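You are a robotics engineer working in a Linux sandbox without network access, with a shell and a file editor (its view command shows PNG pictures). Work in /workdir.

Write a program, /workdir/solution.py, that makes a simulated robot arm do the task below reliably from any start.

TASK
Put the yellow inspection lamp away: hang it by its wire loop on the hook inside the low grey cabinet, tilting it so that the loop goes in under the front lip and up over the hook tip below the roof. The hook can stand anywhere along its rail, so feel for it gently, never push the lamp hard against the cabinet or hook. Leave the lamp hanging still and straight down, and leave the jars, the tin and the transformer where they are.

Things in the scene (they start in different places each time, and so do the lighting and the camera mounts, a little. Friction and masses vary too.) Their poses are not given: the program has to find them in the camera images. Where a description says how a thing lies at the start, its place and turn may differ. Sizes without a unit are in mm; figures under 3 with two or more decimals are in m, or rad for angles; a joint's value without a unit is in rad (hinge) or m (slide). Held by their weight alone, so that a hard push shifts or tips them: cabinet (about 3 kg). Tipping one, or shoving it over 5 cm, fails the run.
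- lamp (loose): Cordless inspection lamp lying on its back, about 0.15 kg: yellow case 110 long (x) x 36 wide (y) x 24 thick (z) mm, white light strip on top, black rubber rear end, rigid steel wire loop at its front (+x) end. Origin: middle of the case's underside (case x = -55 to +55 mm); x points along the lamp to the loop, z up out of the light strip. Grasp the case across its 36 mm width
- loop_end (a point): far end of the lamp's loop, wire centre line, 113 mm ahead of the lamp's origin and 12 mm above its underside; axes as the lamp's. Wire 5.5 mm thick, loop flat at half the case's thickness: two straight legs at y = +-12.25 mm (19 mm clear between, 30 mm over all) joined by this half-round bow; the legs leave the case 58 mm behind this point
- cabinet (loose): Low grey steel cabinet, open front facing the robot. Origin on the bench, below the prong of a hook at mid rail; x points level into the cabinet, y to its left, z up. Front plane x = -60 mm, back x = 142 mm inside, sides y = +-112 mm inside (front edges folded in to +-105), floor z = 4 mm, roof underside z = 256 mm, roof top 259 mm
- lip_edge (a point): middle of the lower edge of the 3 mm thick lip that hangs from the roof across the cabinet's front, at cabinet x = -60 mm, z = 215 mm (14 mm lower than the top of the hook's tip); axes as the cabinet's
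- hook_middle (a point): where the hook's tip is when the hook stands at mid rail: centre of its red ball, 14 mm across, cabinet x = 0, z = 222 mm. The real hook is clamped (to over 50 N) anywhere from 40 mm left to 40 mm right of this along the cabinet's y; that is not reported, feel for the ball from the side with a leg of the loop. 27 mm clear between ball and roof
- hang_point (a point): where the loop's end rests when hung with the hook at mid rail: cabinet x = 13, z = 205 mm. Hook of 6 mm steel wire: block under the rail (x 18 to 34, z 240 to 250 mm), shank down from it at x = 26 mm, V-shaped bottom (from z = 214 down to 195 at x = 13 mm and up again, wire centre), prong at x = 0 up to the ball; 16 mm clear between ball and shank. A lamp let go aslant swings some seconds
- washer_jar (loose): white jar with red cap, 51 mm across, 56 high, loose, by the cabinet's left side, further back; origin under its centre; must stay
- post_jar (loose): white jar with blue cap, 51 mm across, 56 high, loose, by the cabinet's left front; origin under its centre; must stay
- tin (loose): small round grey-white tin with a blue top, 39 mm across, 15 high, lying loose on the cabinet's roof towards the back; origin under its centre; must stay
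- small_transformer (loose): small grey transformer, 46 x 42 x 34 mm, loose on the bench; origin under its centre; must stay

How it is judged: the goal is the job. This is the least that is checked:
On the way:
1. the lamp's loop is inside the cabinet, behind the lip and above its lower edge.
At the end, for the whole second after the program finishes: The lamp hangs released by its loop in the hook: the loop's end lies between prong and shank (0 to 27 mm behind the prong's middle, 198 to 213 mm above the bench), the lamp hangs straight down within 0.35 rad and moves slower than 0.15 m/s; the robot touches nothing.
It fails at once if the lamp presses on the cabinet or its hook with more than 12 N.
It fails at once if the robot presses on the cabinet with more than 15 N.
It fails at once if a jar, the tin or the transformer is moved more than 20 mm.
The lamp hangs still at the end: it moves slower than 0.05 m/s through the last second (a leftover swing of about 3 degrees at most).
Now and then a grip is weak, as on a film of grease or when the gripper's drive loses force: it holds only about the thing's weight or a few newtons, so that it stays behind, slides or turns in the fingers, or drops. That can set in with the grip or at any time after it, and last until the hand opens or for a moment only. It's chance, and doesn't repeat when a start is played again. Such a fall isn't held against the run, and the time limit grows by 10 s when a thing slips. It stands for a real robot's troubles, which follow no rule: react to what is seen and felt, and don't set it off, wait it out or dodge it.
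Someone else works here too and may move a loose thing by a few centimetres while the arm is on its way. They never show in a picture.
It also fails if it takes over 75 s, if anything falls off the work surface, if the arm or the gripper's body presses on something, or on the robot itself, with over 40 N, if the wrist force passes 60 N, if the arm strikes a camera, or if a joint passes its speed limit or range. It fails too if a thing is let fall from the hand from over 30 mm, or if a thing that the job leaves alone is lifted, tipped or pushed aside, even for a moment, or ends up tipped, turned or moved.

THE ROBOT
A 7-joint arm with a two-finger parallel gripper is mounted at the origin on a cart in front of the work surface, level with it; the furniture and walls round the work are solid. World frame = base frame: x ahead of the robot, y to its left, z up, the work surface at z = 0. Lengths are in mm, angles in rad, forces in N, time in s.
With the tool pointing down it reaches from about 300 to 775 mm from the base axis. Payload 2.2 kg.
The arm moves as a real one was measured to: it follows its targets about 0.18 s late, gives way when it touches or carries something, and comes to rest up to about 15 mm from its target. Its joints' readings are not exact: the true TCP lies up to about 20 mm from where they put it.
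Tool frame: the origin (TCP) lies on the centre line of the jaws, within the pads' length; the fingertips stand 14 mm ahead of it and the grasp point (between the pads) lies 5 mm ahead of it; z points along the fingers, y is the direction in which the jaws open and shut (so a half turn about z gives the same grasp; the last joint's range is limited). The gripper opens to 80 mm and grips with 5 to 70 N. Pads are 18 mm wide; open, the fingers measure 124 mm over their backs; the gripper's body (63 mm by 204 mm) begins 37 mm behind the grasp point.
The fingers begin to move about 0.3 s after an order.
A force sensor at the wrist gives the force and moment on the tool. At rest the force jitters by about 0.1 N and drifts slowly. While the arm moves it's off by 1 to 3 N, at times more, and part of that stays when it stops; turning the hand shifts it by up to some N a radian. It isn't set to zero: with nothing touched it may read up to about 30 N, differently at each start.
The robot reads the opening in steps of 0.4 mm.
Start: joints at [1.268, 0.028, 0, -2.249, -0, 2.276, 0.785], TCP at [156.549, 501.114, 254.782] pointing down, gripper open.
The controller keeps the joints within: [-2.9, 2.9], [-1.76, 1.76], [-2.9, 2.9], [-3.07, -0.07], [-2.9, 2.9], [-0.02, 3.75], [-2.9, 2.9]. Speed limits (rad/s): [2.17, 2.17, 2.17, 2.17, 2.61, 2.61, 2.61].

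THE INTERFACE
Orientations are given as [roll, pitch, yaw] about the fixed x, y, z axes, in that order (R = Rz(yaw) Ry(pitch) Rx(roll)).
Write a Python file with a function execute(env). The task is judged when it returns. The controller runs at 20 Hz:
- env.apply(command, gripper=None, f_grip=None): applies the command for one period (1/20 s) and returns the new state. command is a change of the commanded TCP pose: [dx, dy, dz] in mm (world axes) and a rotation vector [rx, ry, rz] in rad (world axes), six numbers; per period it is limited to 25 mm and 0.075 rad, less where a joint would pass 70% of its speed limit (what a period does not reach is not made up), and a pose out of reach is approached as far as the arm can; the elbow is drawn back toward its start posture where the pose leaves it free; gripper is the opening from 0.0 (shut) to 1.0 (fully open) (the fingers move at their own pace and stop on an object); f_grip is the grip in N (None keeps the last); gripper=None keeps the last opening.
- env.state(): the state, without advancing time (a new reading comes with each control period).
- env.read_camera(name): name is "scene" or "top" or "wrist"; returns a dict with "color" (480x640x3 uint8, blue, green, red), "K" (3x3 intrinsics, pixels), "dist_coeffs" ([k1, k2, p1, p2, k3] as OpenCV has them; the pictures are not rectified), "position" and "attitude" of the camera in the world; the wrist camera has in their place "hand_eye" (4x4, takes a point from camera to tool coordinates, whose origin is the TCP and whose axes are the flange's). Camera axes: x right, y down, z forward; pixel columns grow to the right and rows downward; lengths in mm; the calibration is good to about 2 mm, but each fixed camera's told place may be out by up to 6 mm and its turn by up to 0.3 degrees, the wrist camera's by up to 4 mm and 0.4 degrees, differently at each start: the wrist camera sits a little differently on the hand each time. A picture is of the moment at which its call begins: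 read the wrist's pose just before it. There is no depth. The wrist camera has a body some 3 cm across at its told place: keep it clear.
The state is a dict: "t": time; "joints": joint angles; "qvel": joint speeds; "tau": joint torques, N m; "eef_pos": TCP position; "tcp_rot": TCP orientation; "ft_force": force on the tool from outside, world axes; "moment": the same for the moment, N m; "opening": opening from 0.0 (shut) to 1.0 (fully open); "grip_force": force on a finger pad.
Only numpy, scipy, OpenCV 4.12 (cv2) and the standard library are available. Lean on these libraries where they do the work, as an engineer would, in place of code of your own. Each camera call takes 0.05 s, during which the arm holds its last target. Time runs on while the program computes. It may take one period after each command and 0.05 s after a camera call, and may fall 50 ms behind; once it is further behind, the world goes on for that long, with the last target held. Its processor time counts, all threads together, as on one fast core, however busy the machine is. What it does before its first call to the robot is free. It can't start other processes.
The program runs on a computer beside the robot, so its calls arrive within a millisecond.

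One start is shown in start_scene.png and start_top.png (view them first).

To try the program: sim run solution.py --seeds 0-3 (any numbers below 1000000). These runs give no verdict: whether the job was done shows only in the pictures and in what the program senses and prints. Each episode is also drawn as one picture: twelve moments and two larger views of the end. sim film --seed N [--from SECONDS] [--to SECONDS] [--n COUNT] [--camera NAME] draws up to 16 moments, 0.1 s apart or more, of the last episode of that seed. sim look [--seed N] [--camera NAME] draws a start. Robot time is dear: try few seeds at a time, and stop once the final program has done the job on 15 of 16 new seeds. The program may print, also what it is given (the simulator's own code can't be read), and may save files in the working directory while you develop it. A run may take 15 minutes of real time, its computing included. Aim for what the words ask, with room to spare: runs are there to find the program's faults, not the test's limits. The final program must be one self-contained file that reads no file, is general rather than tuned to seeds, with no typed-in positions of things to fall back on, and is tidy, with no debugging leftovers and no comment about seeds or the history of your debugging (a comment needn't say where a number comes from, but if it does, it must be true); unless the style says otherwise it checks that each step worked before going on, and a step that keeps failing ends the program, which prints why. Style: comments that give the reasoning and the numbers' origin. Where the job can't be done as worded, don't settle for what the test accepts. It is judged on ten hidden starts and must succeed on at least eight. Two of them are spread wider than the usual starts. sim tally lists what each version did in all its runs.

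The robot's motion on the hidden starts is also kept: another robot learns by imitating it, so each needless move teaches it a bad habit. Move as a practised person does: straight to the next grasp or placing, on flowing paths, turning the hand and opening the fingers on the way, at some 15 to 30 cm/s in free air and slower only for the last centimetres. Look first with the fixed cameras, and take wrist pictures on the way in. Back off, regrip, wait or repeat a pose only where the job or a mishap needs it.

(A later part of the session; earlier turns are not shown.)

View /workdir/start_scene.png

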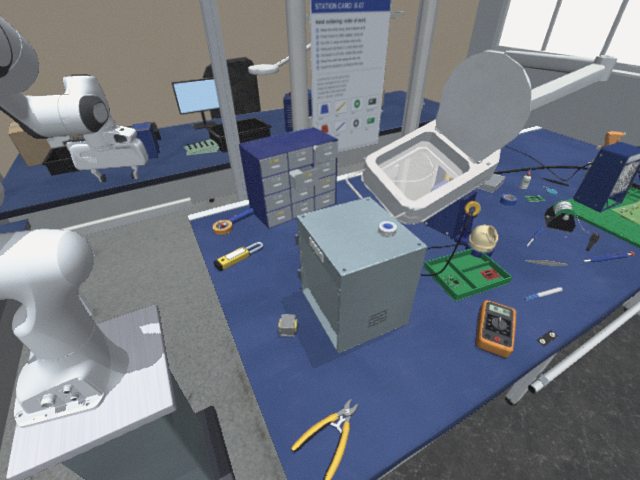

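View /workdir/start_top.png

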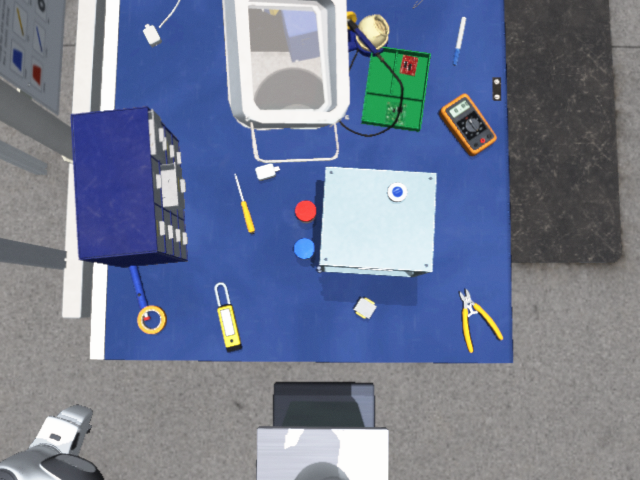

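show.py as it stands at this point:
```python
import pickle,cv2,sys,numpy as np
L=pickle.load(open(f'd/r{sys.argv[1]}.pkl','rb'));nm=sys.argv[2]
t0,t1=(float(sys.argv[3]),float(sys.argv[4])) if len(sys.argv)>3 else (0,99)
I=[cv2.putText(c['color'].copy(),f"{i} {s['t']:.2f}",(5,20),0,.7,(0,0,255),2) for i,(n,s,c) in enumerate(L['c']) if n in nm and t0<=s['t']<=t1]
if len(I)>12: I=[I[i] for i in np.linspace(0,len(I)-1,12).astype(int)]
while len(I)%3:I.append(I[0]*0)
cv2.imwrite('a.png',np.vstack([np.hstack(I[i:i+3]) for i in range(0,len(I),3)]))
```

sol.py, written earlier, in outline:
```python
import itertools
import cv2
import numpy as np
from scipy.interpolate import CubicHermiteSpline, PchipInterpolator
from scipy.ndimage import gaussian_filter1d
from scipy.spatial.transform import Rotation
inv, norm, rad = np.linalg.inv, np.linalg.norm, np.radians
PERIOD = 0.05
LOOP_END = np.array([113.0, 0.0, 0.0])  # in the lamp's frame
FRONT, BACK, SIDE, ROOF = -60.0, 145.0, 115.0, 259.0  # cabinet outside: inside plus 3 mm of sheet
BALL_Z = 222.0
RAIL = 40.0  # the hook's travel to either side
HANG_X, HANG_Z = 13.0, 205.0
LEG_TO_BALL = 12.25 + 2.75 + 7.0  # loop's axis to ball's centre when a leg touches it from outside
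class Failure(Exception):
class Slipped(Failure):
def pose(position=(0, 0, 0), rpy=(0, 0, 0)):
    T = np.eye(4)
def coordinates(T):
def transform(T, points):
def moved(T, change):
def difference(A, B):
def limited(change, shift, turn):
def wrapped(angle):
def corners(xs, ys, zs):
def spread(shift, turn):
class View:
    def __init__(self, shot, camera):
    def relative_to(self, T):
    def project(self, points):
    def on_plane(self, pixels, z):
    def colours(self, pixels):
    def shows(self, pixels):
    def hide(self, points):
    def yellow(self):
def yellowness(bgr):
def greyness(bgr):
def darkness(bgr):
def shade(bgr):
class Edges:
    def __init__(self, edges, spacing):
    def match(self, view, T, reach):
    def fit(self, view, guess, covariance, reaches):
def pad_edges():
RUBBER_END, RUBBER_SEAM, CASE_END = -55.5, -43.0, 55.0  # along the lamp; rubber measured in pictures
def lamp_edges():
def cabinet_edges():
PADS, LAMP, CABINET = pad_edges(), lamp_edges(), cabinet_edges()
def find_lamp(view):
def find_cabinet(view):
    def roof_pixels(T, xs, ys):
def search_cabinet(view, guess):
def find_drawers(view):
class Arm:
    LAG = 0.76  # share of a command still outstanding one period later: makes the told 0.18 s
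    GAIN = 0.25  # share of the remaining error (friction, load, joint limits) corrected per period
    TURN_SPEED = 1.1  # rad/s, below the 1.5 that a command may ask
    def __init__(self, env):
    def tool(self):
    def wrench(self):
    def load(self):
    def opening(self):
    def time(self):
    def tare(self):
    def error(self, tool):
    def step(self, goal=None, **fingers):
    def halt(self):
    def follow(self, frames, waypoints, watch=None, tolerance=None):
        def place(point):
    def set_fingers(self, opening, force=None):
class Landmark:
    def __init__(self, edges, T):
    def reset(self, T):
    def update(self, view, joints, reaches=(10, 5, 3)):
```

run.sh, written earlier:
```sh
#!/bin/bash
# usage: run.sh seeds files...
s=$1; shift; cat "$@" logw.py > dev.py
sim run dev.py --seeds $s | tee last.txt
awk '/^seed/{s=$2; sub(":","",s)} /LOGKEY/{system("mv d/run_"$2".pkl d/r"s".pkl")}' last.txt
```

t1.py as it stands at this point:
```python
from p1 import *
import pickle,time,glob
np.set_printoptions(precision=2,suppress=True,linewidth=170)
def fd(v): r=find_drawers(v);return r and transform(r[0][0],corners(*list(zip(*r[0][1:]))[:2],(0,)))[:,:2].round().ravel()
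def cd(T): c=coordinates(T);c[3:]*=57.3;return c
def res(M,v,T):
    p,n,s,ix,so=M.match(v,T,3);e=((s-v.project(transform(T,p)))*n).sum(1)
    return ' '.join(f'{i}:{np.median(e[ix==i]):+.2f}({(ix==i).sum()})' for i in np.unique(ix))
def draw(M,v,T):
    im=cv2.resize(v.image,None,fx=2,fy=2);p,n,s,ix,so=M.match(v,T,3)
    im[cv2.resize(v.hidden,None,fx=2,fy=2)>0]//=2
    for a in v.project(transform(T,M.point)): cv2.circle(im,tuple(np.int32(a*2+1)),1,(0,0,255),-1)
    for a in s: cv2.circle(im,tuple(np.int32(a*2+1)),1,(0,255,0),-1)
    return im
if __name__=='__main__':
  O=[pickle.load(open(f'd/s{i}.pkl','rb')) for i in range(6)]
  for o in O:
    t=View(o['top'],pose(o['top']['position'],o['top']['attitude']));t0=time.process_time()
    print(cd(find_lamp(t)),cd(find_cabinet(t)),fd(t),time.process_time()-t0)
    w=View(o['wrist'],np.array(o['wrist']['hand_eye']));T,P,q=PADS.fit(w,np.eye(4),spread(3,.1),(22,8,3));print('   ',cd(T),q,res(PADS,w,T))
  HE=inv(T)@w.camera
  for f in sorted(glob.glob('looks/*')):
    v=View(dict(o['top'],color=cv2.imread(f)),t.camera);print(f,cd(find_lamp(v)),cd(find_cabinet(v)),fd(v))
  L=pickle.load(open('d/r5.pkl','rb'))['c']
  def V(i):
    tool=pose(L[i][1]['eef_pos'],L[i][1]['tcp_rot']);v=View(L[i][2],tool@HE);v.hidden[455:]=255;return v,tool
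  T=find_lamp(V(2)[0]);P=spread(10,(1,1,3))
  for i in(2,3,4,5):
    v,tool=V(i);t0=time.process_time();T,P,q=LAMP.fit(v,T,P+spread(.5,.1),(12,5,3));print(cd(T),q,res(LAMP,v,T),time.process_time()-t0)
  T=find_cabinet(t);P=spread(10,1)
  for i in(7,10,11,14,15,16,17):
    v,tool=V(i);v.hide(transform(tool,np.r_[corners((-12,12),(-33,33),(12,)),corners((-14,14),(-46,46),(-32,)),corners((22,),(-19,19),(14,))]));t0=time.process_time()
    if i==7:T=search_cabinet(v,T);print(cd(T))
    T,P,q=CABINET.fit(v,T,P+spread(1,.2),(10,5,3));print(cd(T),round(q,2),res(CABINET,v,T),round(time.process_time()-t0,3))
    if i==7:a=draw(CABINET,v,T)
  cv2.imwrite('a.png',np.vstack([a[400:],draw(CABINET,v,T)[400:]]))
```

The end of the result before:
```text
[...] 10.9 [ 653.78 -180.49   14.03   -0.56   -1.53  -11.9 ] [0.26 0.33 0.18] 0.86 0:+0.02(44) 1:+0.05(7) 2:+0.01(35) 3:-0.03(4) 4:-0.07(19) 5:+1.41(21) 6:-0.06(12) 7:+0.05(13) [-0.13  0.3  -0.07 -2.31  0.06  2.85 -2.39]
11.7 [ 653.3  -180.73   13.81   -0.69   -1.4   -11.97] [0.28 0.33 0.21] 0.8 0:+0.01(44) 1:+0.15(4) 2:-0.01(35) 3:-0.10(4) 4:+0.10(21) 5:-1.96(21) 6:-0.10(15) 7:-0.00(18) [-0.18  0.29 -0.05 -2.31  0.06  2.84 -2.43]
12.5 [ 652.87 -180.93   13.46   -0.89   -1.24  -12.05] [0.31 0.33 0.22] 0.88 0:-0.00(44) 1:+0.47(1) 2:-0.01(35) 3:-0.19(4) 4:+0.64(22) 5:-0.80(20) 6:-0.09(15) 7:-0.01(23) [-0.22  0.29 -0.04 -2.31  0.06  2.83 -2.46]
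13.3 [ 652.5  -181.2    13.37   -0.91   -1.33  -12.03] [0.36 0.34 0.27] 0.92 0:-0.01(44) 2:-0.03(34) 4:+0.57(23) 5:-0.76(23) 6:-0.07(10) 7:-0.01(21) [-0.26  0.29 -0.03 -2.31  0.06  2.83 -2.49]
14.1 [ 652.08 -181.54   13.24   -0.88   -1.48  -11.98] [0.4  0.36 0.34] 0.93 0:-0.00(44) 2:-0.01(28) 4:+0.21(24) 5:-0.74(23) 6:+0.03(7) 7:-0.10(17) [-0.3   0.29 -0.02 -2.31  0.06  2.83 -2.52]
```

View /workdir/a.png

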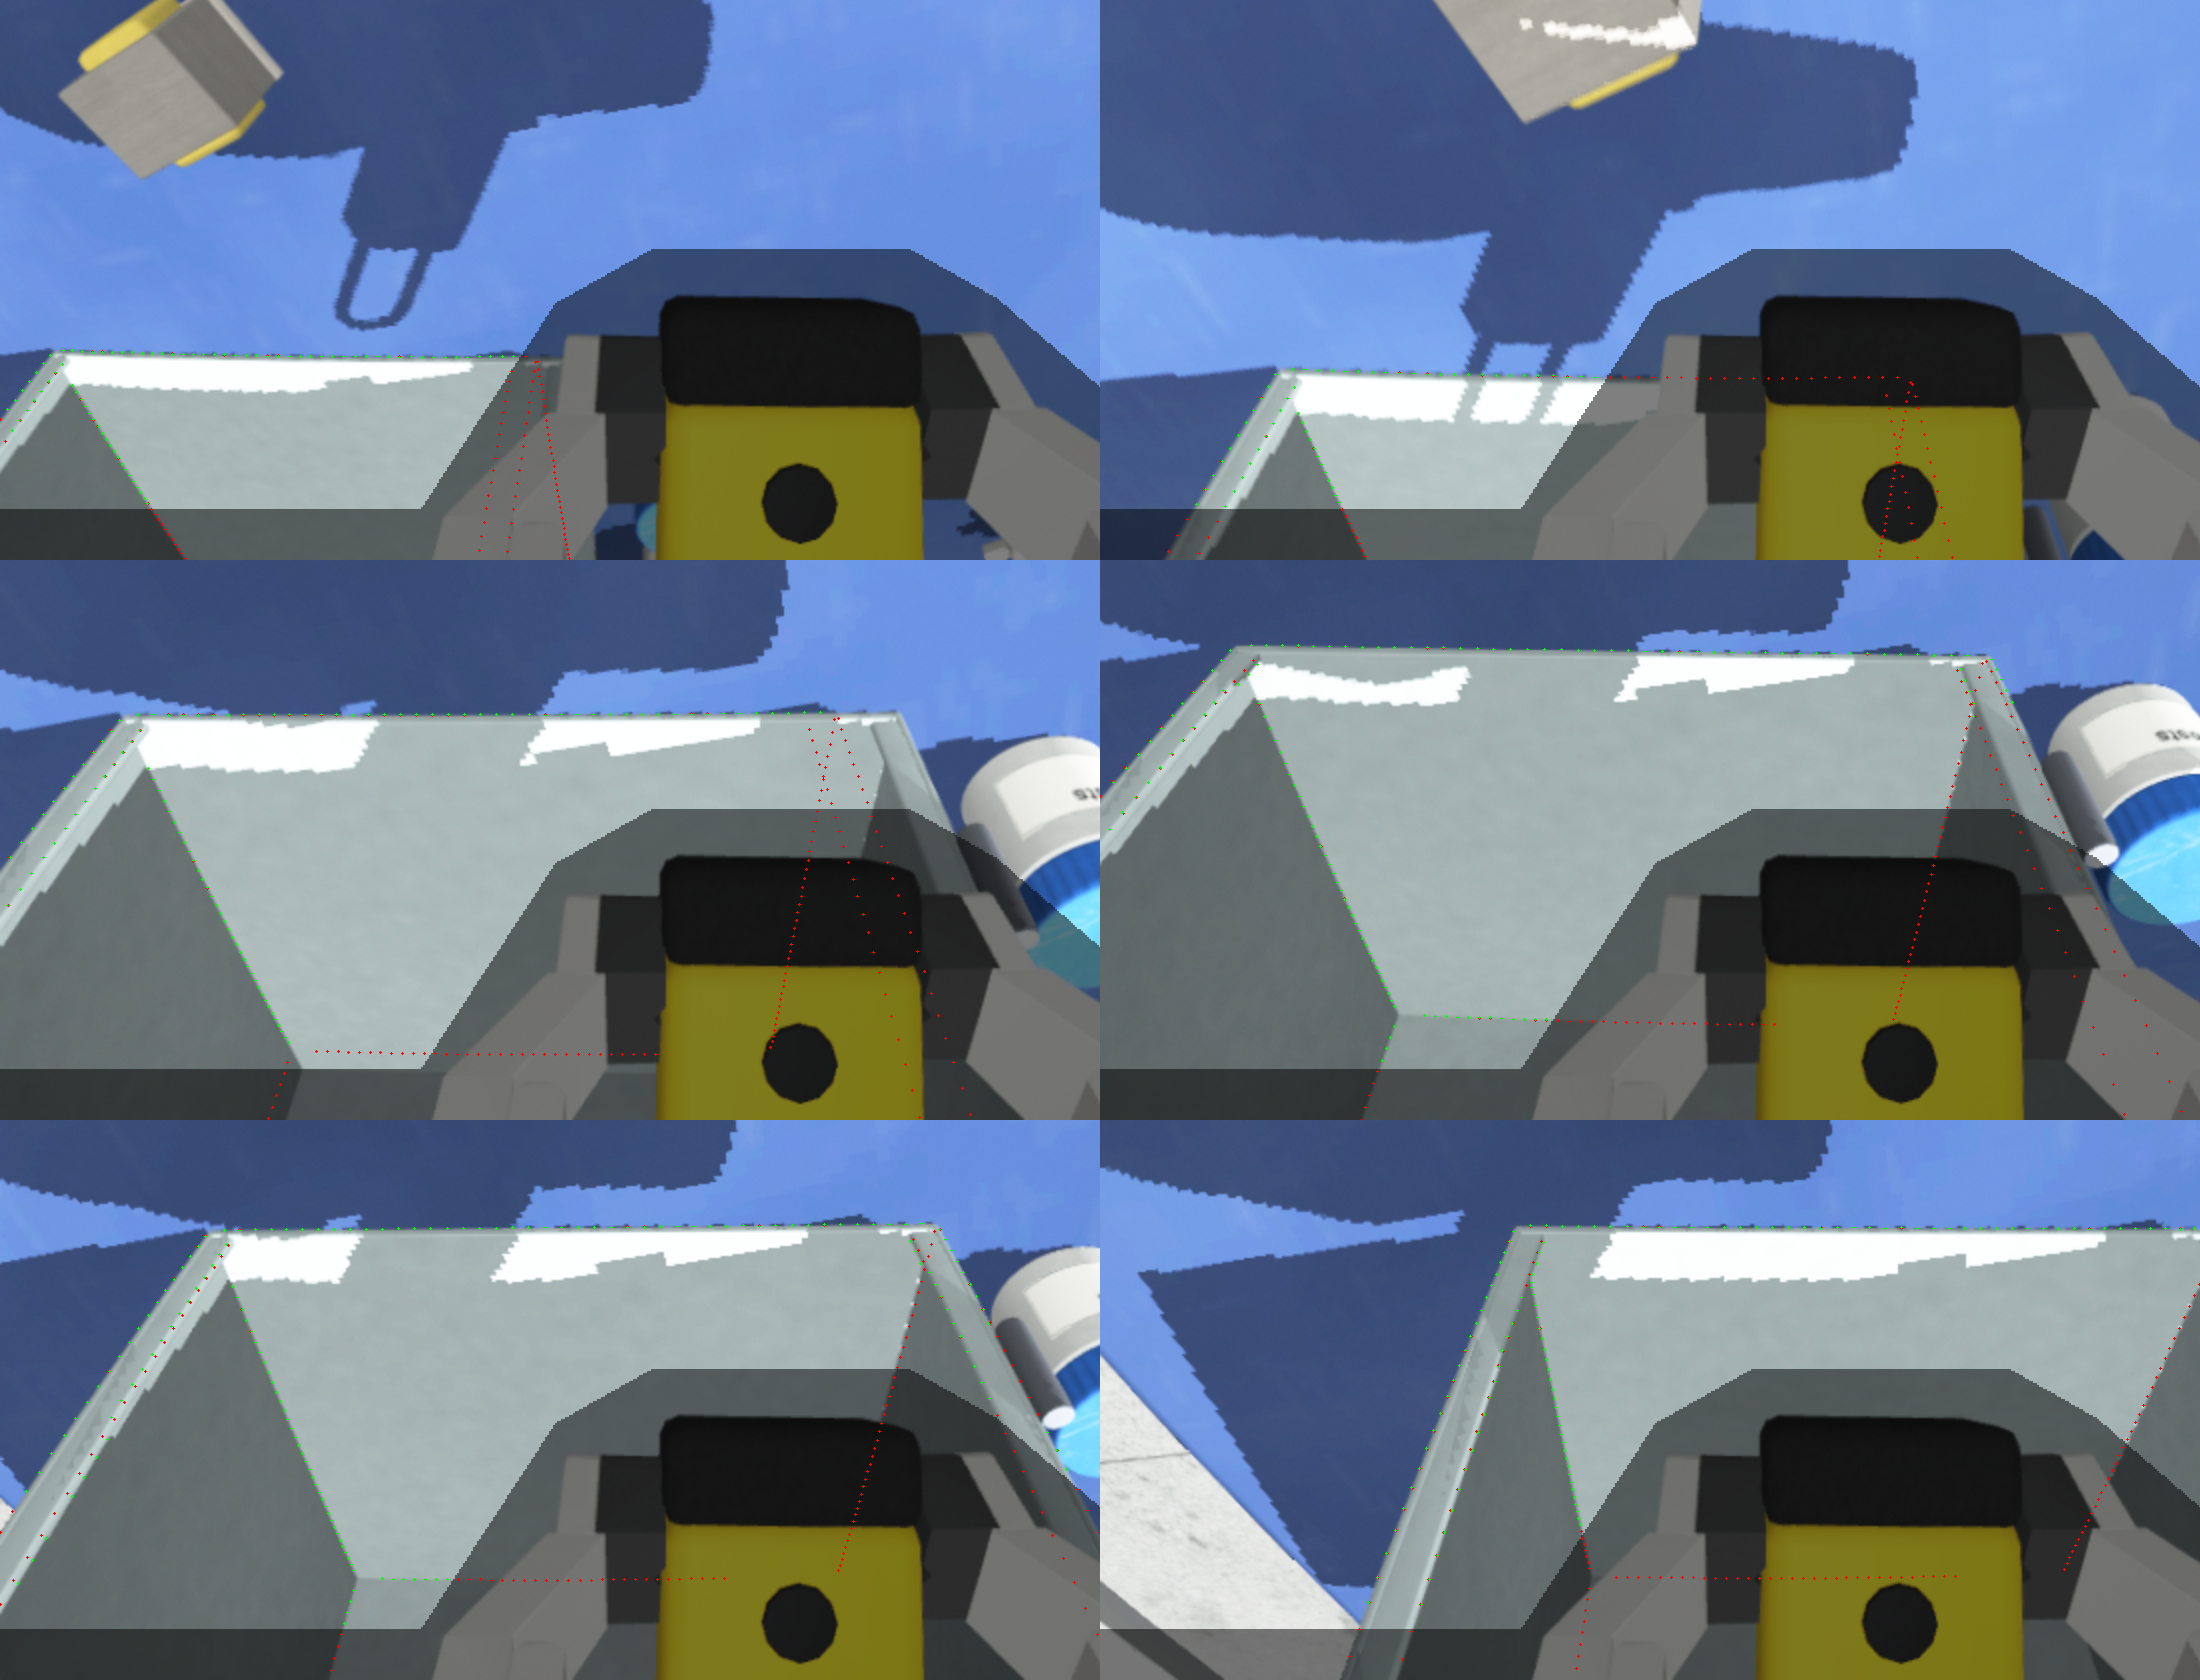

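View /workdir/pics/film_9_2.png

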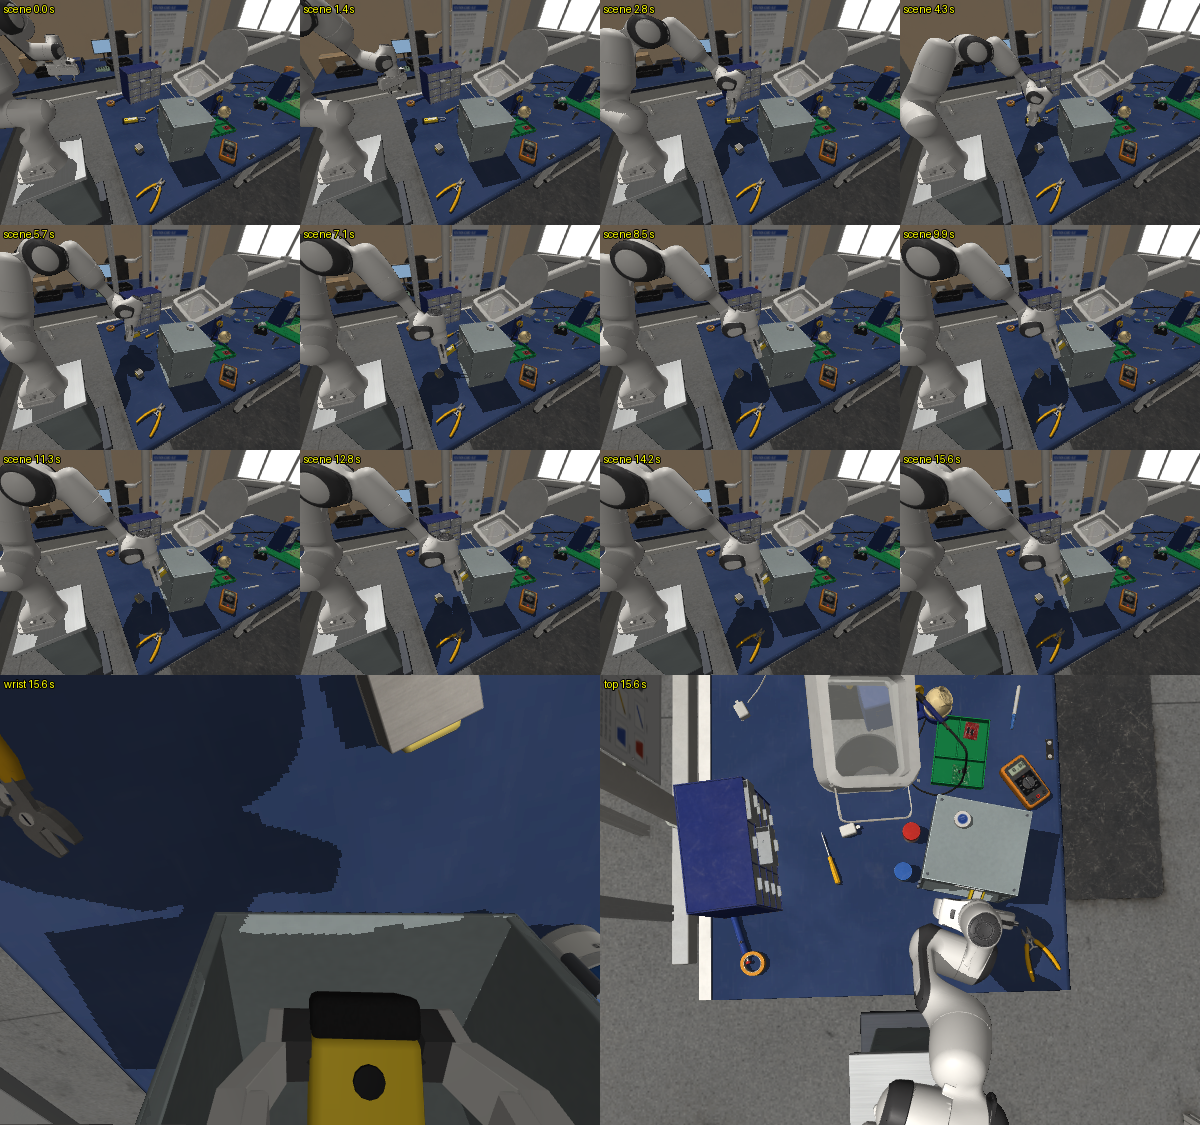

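```bash
cd /workdir; cat > e2.py <<'E'

def execute(env):
    j=Job(env);a=j.arm;F=lambda:(j.cabinet.T,pose(rpy=(np.pi,0,np.pi)))
    a.follow(F,[((-220,100,250,0,-.2,0),250)])
    for x,y,z,ph in[(-170,0,250,60),(-170,0,200,47),(-130,0,205,45),(-130,45,205,48),(-130,-45,205,48),(-130,0,140,62),(-115,0,130,80)]:
        a.follow(F,[((x,y,z,0,rad(ph-90),0),120)],None,1);j.wrist_view();print(a.state['joints'])
E
cp d/r2.pkl d/a2.pkl; cp d/r5.pkl d/a5.pkl; ./run.sh 2 p1.py p2.py e2.py; cp d/r2.pkl d/geo.pkl; python3 show.py 2 wrist 1 99
```

View /workdir/a.png

```text
seed 2: ran (17.15 s)
  peaks (forces smoothed over 0.04 s; joint_speed as a share of its limit): {'wrist_N': 1.43, 'joint_speed': 0.59}
  printed:
    [ 0.22 -0.15 -0.54 -2.68 -0.24  3.06 -2.24]
    [ 0.27  0.14 -0.65 -2.75 -0.38  3.64 -2.06]
    [-0.1   0.2  -0.24 -2.63 -0.26  3.63 -2.18]
    [ 0.01  0.15 -0.17 -2.65  0.06  3.53 -2.35]
    [-0.5   0.18  0.02 -2.6  -0.5   3.53 -2.09]
    [-0.38  0.27  0.06 -2.53 -0.24  3.3  -2.22]
    [-0.42  0.31  0.14 -2.32 -0.09  2.8  -2.34]
    LOGKEY 473599
seed 2 drawn, picture: /workdir/pics/film_10_2.png
1 run
```

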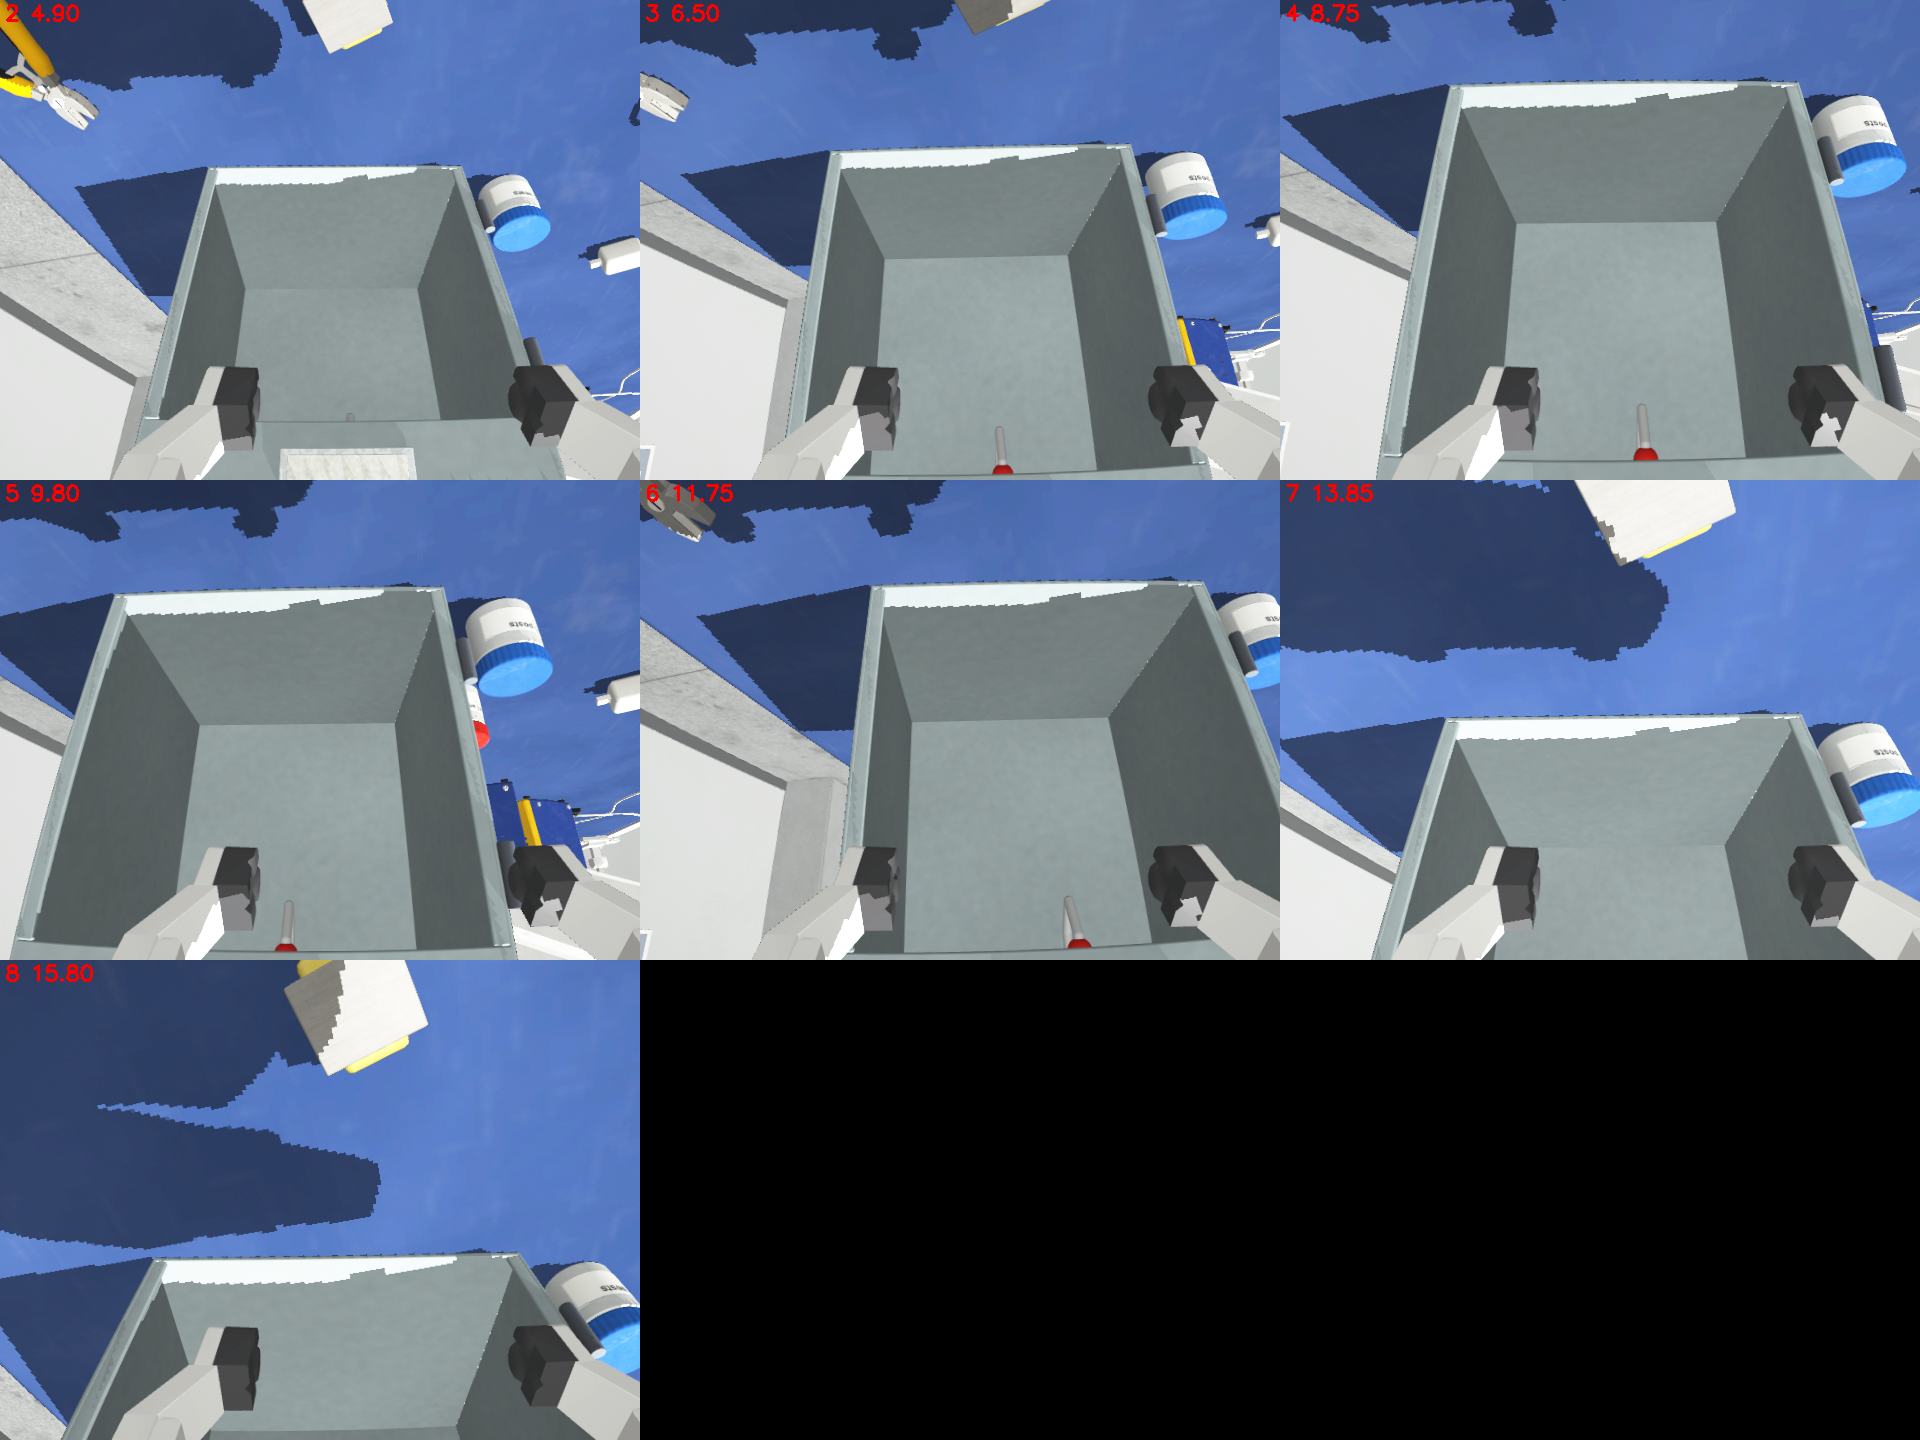

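```bash
cd /workdir; cat > t3.py <<'E'
from sol import *
import pickle,sys
from scipy.optimize import least_squares as ls
np.set_printoptions(precision=2,suppress=True,linewidth=190)
exec(open('t1.py').read().split("if __name__")[0].split('\n',1)[1])
L=pickle.load(open(f'd/geo.pkl','rb'))
w=View(L['c'][1][2],np.array(L['c'][1][2]['hand_eye']));T,P,q=PADS.fit(w,np.eye(4),spread(3,.1),(22,8,3));HE=inv(T)@w.camera
def model(p):
    xs,xo,yo,xf,yf,xl=p
    e=[((xs,-110,0),(xs,110,0),greyness,(0,0,-1),None),((142,-100,4),(142,100,4),shade,(0,0,1),None),((xl,-90,215),(xl,90,215),shade,(0,0,1),None)]
    for s in(-1,1):
        e+=[((-35,s*112,4),(135,s*112,4),shade,(0,s,0),None),((142,s*112,10),(142,s*112,150),shade,(0,s,0),None),((xo,s*yo,3),(xo,s*yo,200),greyness,(0,s,0),None),((xf,s*yf,8),(xf,s*yf,200),shade,(0,s,0),None)]
    return Edges(e,3)
p=np.array([-60,-60,115,-60,105,-60.]);V=[];TS=[]
for n,s,c in L['c'][2:]:
    tool=pose(s['eef_pos'],s['tcp_rot']);v=View(c,tool@HE)
    for g in(-1,1): v.hide(transform(tool,np.r_[corners((-10,10),(g*39,g*55),(12,)),corners((-12,12),(g*45,g*66),(-32,))]))
    V.append(v);TS.append(pose((654,-181,13),rad([-.4,-1.5,-11.9])))
for it in range(4):
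    M=model(p);TS=[M.fit(v,T,spread(20,2),(10,5,3) if it==0 else (3,))[0] for v,T in zip(V,TS)];O=[M.match(v,T,3) for v,T in zip(V,TS)]
    def f(x):
        N=model(p+x[:6]);d=np.array([(N.point-M.point)[M.index==i][0] for i in range(11)])
        return np.concatenate([((v.project(transform(moved(T,x[6+6*i:12+6*i]*[1,1,1,.01,.01,.01]),o[0]+d[o[3]]))-o[2])*o[1]).sum(1) for i,(v,T,o) in enumerate(zip(V,TS,O))])
    r=ls(f,np.zeros(6+6*len(V)),loss='cauchy',f_scale=.5);p=p+r.x[:6];print(p)
M=model(p)
TS=[M.fit(v,T,spread(20,2),(3,3))[0] for v,T in zip(V,TS)]
for v,T in zip(V,TS): print(cd(T),res(M,v,T))
uv=[(350,413),(359.5,426.5),(361.5,404),(288.5,420.5),(428.5,416)]
r=ls(lambda P:np.concatenate([v.project(transform(T,P))-u for v,T,u in zip(V,TS,uv)]),[13,0,192.]);print(r.x,r.fun)
cv2.imwrite('a.png',np.vstack([np.hstack([cv2.resize(V[i].image[y:y+60,x:x+80],None,fx=8,fy=8,interpolation=cv2.INTER_CUBIC) for i,x,y in r]) for r in([(2,140,70),(2,470,70),(6,120,285)],[(2,80,420),(3,460,420),(6,480,280)])]))
E
python3 t3.py
```

View /workdir/a.png

```text
[-59.53 -59.08 115.06 -59.76 104.36 -59.8 ]
[-59.43 -58.95 115.08 -59.67 104.34 -59.28]
[-59.42 -58.96 115.07 -59.69 104.32 -58.8 ]
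[-59.45 -58.8  115.16 -59.48 104.44 -59.35]
[ 652.56 -177.31   14.75   -0.28   -1.4   -11.95] 0:-0.01(73) 1:+0.02(23) 2:-0.29(46) 3:-0.03(55) 4:+0.00(28) 5:+0.09(48) 6:-0.14(63) 7:-0.03(56) 8:-0.01(46) 9:-0.39(44) 10:+0.19(57)
[ 651.34 -173.65   14.18   -0.11   -1.36  -11.75] 0:-0.05(73) 1:-0.00(66) 2:-0.04(50) 3:-0.01(55) 4:+0.06(36) 5:+0.20(34) 6:-0.11(54) 7:+0.05(56) 8:-0.01(46) 9:-0.48(33) 10:+0.20(49)
[ 651.4  -176.59   14.58   -0.45   -1.46  -11.81] 0:-0.05(73) 1:-0.02(66) 2:-0.05(41) 3:+0.02(56) 4:+0.06(45) 5:+0.37(35) 6:-0.19(64) 7:+0.04(56) 8:+0.02(46) 9:-0.29(40) 10:+0.22(55)
[ 653.18 -176.72   15.51   -0.42   -1.47  -11.94] 0:+0.09(73) 1:+0.07(66) 2:-0.27(40) 3:+0.03(56) 4:+0.08(46) 5:+0.71(32) 6:-0.53(59) 7:+0.06(56) 8:+0.03(46) 9:-0.90(32) 10:+0.08(64)
[ 649.57 -178.25   13.69   -0.67   -1.42  -11.77] 0:-0.12(73) 1:-0.05(66) 2:-0.01(42) 3:+0.02(55) 4:+0.06(46) 5:-0.01(42) 6:+0.04(52) 7:+0.04(56) 8:-0.02(46) 9:-0.08(25) 10:+0.15(50)
[ 651.35 -177.96   14.25   -0.62   -1.49  -11.83] 0:-0.02(73) 1:-0.03(7) 3:-0.04(47) 5:+0.31(29) 6:-0.21(39) 7:-0.01(56) 8:-0.04(33) 9:-0.25(11) 10:+0.07(25)
[ 651.75 -180.75   13.57   -0.76   -1.5   -11.92] 0:-0.07(73) 1:-0.01(59) 3:-0.09(17) 5:+0.42(34) 6:-0.69(32) 7:-0.04(56) 8:-0.06(2) 9:-0.09(10) 10:+0.07(14)
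[ 10.96   7.74 192.2 ] [ 0.22 -0.14 -0.49  0.14  0.09  0.1   0.18 -0.07 -0.02 -0.02]
```

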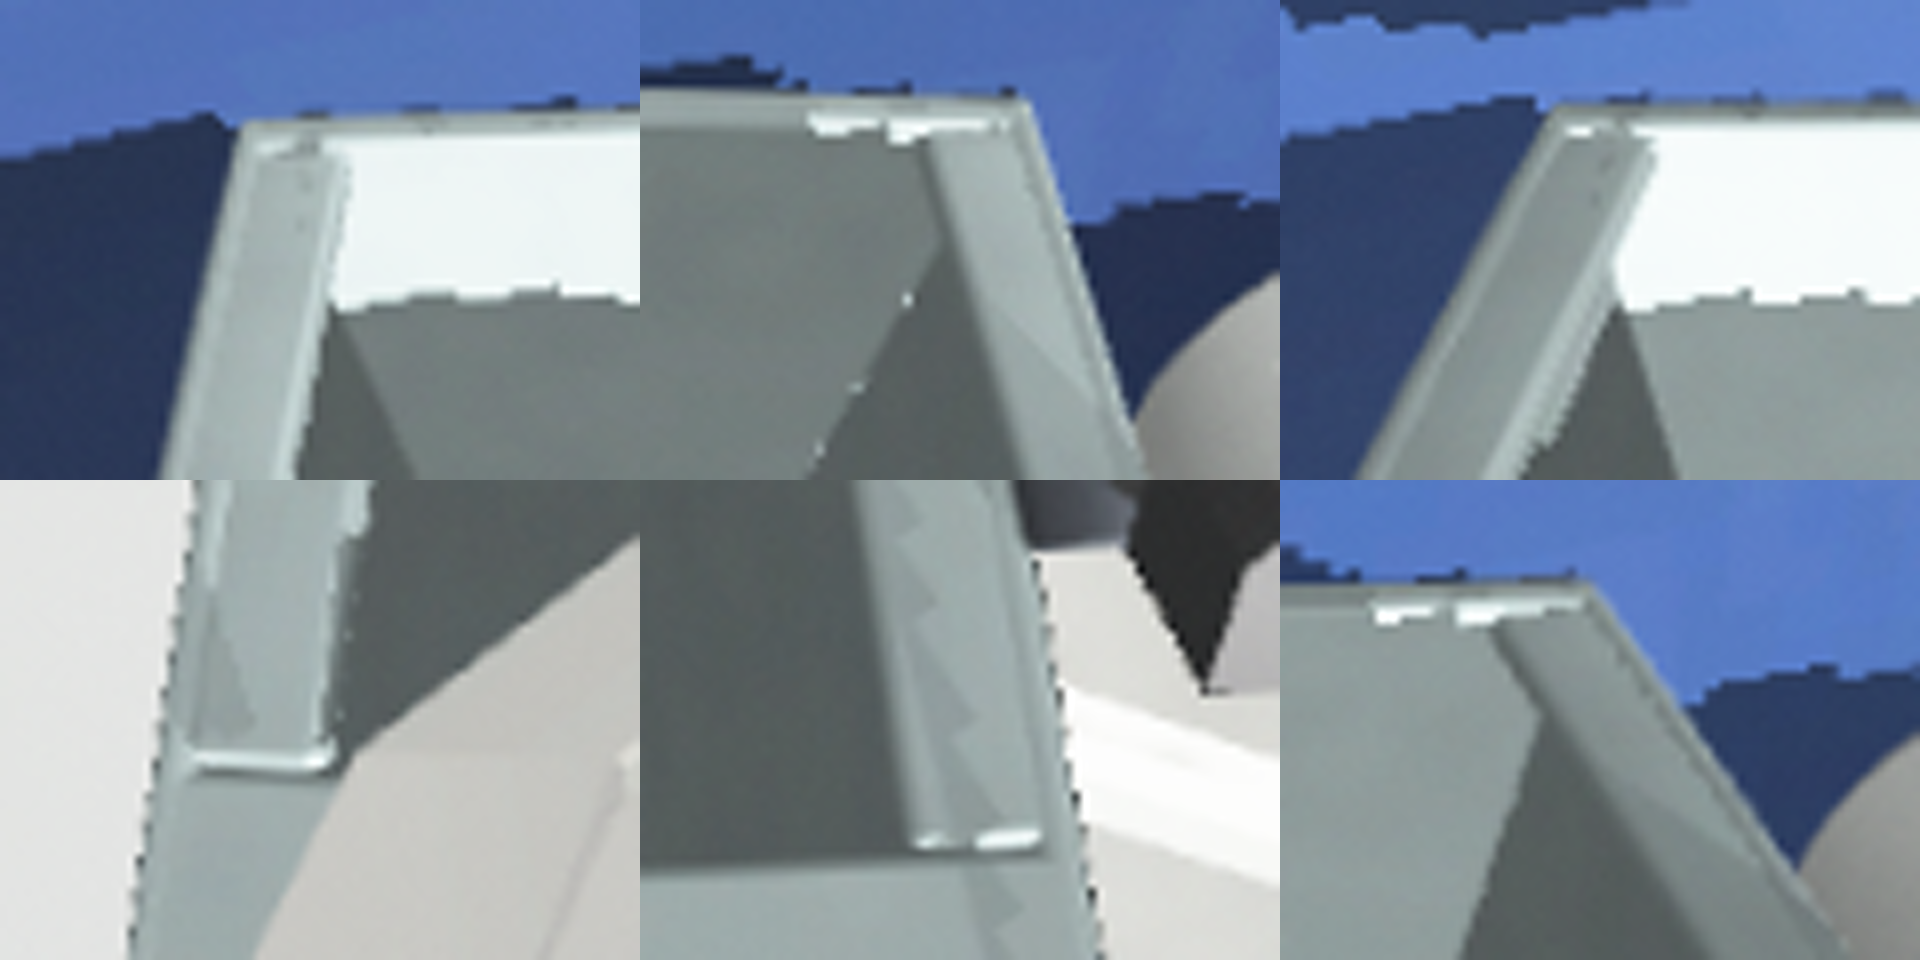

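```bash
cd /workdir; cat > t4.py <<'E'
from sol import *
import pickle,sys
np.set_printoptions(precision=2,suppress=True,linewidth=190)
L=pickle.load(open(f'd/a2.pkl','rb'))
I=[cv2.putText(cv2.resize(c['color'][320:480,280:520],None,fx=2.5,fy=2.5,interpolation=cv2.INTER_CUBIC),str(s['t']),(5,20),0,.7,(0,0,255),2) for n,s,c in L['c'][8:13]+L['c'][-4:-3]]
I=[np.uint8(255*(i/255)**.6) for i in I]
cv2.imwrite('a.png',np.vstack([np.hstack(I[:3]),np.hstack(I[3:])]))
for s in L['s']:
    if 3.3<s['t']<5.3 or 11.2<s['t']<12.1: print(round(s['t'],2),s['eef_pos'],s['tcp_rot']*57.3,s['ft_force'],s['moment'],round(s['opening']*80,1),round(s['grip_force']))
E
python3 t4.py
```

View /workdir/a.png

```text
3.4 [483.35 132.3   36.4 ] [179.86 -31.23 166.55] [ 0.   -0.91 -6.94] [-0.35 -0.76 -0.01] 64.2 0
3.45 [482.69 133.07  35.4 ] [179.67 -31.44 166.61] [-0.26 -0.71 -6.62] [-0.36 -0.77 -0.01] 64.2 0
3.5 [481.82 133.96  34.62] [179.46 -31.68 166.69] [-0.27 -1.3  -6.24] [-0.35 -0.76 -0.01] 64.2 0
3.55 [480.89 134.89  33.76] [179.24 -31.93 166.77] [ 0.05 -0.84 -6.38] [-0.36 -0.75 -0.01] 64.2 0
3.6 [480.   135.71  32.75] [179.04 -32.17 166.84] [-0.14 -1.13 -5.97] [-0.35 -0.76 -0.02] 64.2 0
3.65 [479.1  136.33  31.59] [178.85 -32.4  166.88] [-0.18 -1.42 -6.57] [-0.36 -0.76 -0.01] 64.2 0
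3.7 [478.21 136.72  30.35] [178.68 -32.65 166.9 ] [-0.19 -1.37 -6.37] [-0.37 -0.77 -0.01] 64.2 0
3.75 [477.37 136.88  29.12] [178.53 -32.88 166.89] [-0.77 -0.73 -6.24] [-0.37 -0.78 -0.  ] 64.2 0
3.8 [476.69 136.79  28.01] [178.4  -33.09 166.86] [-0.28 -0.48 -5.95] [-0.37 -0.79 -0.01] 64.2 0
3.85 [476.12 136.48  27.15] [178.31 -33.26 166.88] [-0.6  -0.73 -5.88] [-0.37 -0.78 -0.02] 64.2 0
3.9 [475.75 135.84  26.54] [178.27 -33.38 166.96] [-0.4  -0.79 -6.41] [-0.38 -0.79 -0.01] 64.2 0
3.95 [475.49 135.06  26.14] [178.27 -33.45 167.09] [-0.04 -0.84 -6.46] [-0.4  -0.79 -0.01] 64.2 0
4.0 [475.29 134.25  25.91] [178.29 -33.51 167.24] [ 0.28 -0.54 -6.53] [-0.39 -0.79 -0.01] 64.2 0
4.05 [475.11 133.48  25.73] [178.32 -33.55 167.43] [ 0.69 -1.61 -7.08] [-0.39 -0.78 -0.  ] 64.2 0
4.1 [474.85 132.81  25.49] [178.35 -33.6  167.61] [ 0.08 -1.39 -6.6 ] [-0.39 -0.78 -0.  ] 64.2 0
4.15 [474.6  132.34  25.29] [178.38 -33.64 167.78] [-0.6  -1.19 -6.33] [-0.37 -0.79  0.  ] 64.2 0
4.2 [474.48 132.09  25.15] [178.45 -33.66 167.86] [-0.68 -1.03 -6.26] [-0.38 -0.79  0.02] 64.2 0
4.25 [474.42 132.02  24.91] [178.56 -33.64 167.85] [-0.25 -0.93 -6.45] [-0.38 -0.8   0.  ] 64.2 0
4.3 [474.48 132.1   24.7 ] [178.69 -33.6  167.78] [ 0.08 -0.98 -6.44] [-0.37 -0.8   0.  ] 64.2 0
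4.35 [474.63 132.31  24.49] [178.83 -33.53 167.66] [-0.1  -0.91 -6.63] [-0.37 -0.79 -0.  ] 64.2 0
4.4 [474.76 132.59  24.23] [178.97 -33.46 167.51] [ 0.07 -0.9  -6.5 ] [-0.36 -0.79 -0.01] 61.9 0
4.45 [474.91 132.95  24.04] [179.1  -33.39 167.37] [ 0.15 -0.35 -6.31] [-0.37 -0.8  -0.01] 57.9 0
4.5 [475.06 133.22  23.85] [179.23 -33.33 167.22] [-0.4  -0.19 -6.09] [-0.36 -0.79  0.  ] 53.1 0
4.55 [475.18 133.46  23.65] [179.33 -33.28 167.1 ] [-0.17 -0.62 -6.3 ] [-0.36 -0.79 -0.01] 48.3 0
4.6 [475.29 133.59  23.48] [179.42 -33.24 166.98] [-0.06 -0.72 -6.08] [-0.36 -0.79 -0.01] 43.5 0
4.65 [475.4  133.57  23.34] [179.5  -33.21 166.88] [-0.52 -1.35 -6.13] [-0.38 -0.71  0.08] 38.3 0
4.7 [475.36 133.43  23.26] [179.58 -33.22 166.78] [-0.09 -0.95 -6.62] [-0.36 -0.86 -0.  ] 35.4 60
4.75 [475.43 133.42  23.27] [179.6  -33.22 166.72] [-0.03 -0.58 -5.43] [-0.3  -0.66 -0.01] 35.4 60
4.85 [475.5  133.4   23.27] [179.62 -33.24 166.66] [-0.16 -0.51 -5.8 ] [-0.3  -0.67 -0.02] 35.4 60
4.9 [475.57 133.38  23.26] [179.62 -33.24 166.63] [-0.55 -0.86 -6.91] [-0.36 -0.75 -0.02] 35.4 60
4.95 [475.93 133.34  23.31] [179.64 -33.15 166.61] [-0.39 -1.06 -8.5 ] [-0.39 -0.88 -0.  ] 35.4 60
5.0 [476.77 133.27  23.64] [179.67 -32.94 166.58] [ -0.52  -1.05 -10.09] [-0.41 -0.93  0.  ] 35.4 60
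5.05 [477.73 133.35  24.65] [179.7  -32.62 166.56] [-0.57 -1.06 -9.62] [-0.42 -0.97 -0.  ] 35.4 60
5.15 [478.66 133.81  29.84] [179.75 -31.69 166.53] [-0.55 -1.82 -9.38] [-0.41 -0.95 -0.  ] 35.4 60
5.2 [478.67 134.33  34.02] [179.72 -31.16 166.54] [ -0.04  -1.17 -10.81] [-0.39 -0.93 -0.01] 35.4 60
5.25 [478.62 134.72  39.38] [179.69 -30.38 166.52] [ 0.86 -0.55 -9.63] [-0.41 -0.93 -0.02] 35.4 60
11.25 [ 557.93 -123.91  142.68] [-179.86   13.72  168.25] [-0.98 -0.85 -8.26] [-0.06  0.44  0.01] 35.4 60
11.3 [ 557.66 -124.84  142.95] [-179.84   13.74  168.31] [-0.58 -0.69 -7.99] [-0.06  0.44 -0.  ] 35.4 60
11.35 [ 557.38 -125.83  143.19] [-179.82   13.75  168.36] [-0.85 -1.11 -8.69] [-0.06  0.44  0.01] 35.4 60
11.4 [ 557.   -126.97  143.36] [-179.8    13.74  168.4 ] [-0.64 -1.12 -8.01] [-0.07  0.44  0.01] 35.4 60
11.45 [ 556.6  -128.16  143.47] [-179.78   13.71  168.43] [-0.62 -0.93 -8.09] [-0.07  0.45  0.01] 35.4 60
11.5 [ 556.19 -129.36  143.53] [-179.76   13.67  168.46] [-0.59 -1.05 -8.65] [-0.07  0.45  0.  ] 35.4 60
11.55 [ 555.77 -130.62  143.59] [-179.75   13.62  168.48] [-0.63 -0.82 -8.14] [-0.06  0.44  0.03] 35.4 60
11.6 [ 555.38 -131.73  143.62] [-179.73   13.59  168.54] [-1.13 -0.19 -8.25] [-0.03  0.43  0.08] 35.4 60
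11.65 [ 555.08 -132.66  143.75] [-179.71   13.56  168.6 ] [-1.06 -0.37 -8.  ] [-0.02  0.43  0.08] 35.4 60
11.75 [ 554.58 -134.3   144.17] [-179.69   13.54  168.69] [-0.67 -0.18 -7.46] [-0.04  0.44  0.05] 35.4 60
11.8 [ 554.32 -135.17  144.36] [-179.69   13.53  168.68] [-1.   -0.31 -7.05] [-0.03  0.42  0.04] 35.4 60
11.85 [ 553.98 -136.24  144.47] [-179.68   13.5   168.66] [-0.43 -0.94 -7.44] [-0.05  0.42  0.02] 35.4 60
11.9 [ 553.51 -137.49  144.47] [-179.67   13.45  168.61] [-0.76 -0.84 -7.46] [-0.06  0.41  0.01] 35.4 60
11.95 [ 552.97 -138.92  144.36] [-179.65   13.39  168.56] [-0.15 -0.87 -7.46] [-0.07  0.43  0.01] 35.4 60
12.0 [ 552.33 -140.38  144.16] [-179.64   13.31  168.51] [-0.3  -1.27 -7.83] [-0.07  0.43 -0.  ] 35.4 60
12.05 [ 551.77 -141.82  144.01] [-179.62   13.25  168.48] [-0.21 -1.09 -8.49] [-0.08  0.44 -0.  ] 35.4 60
```

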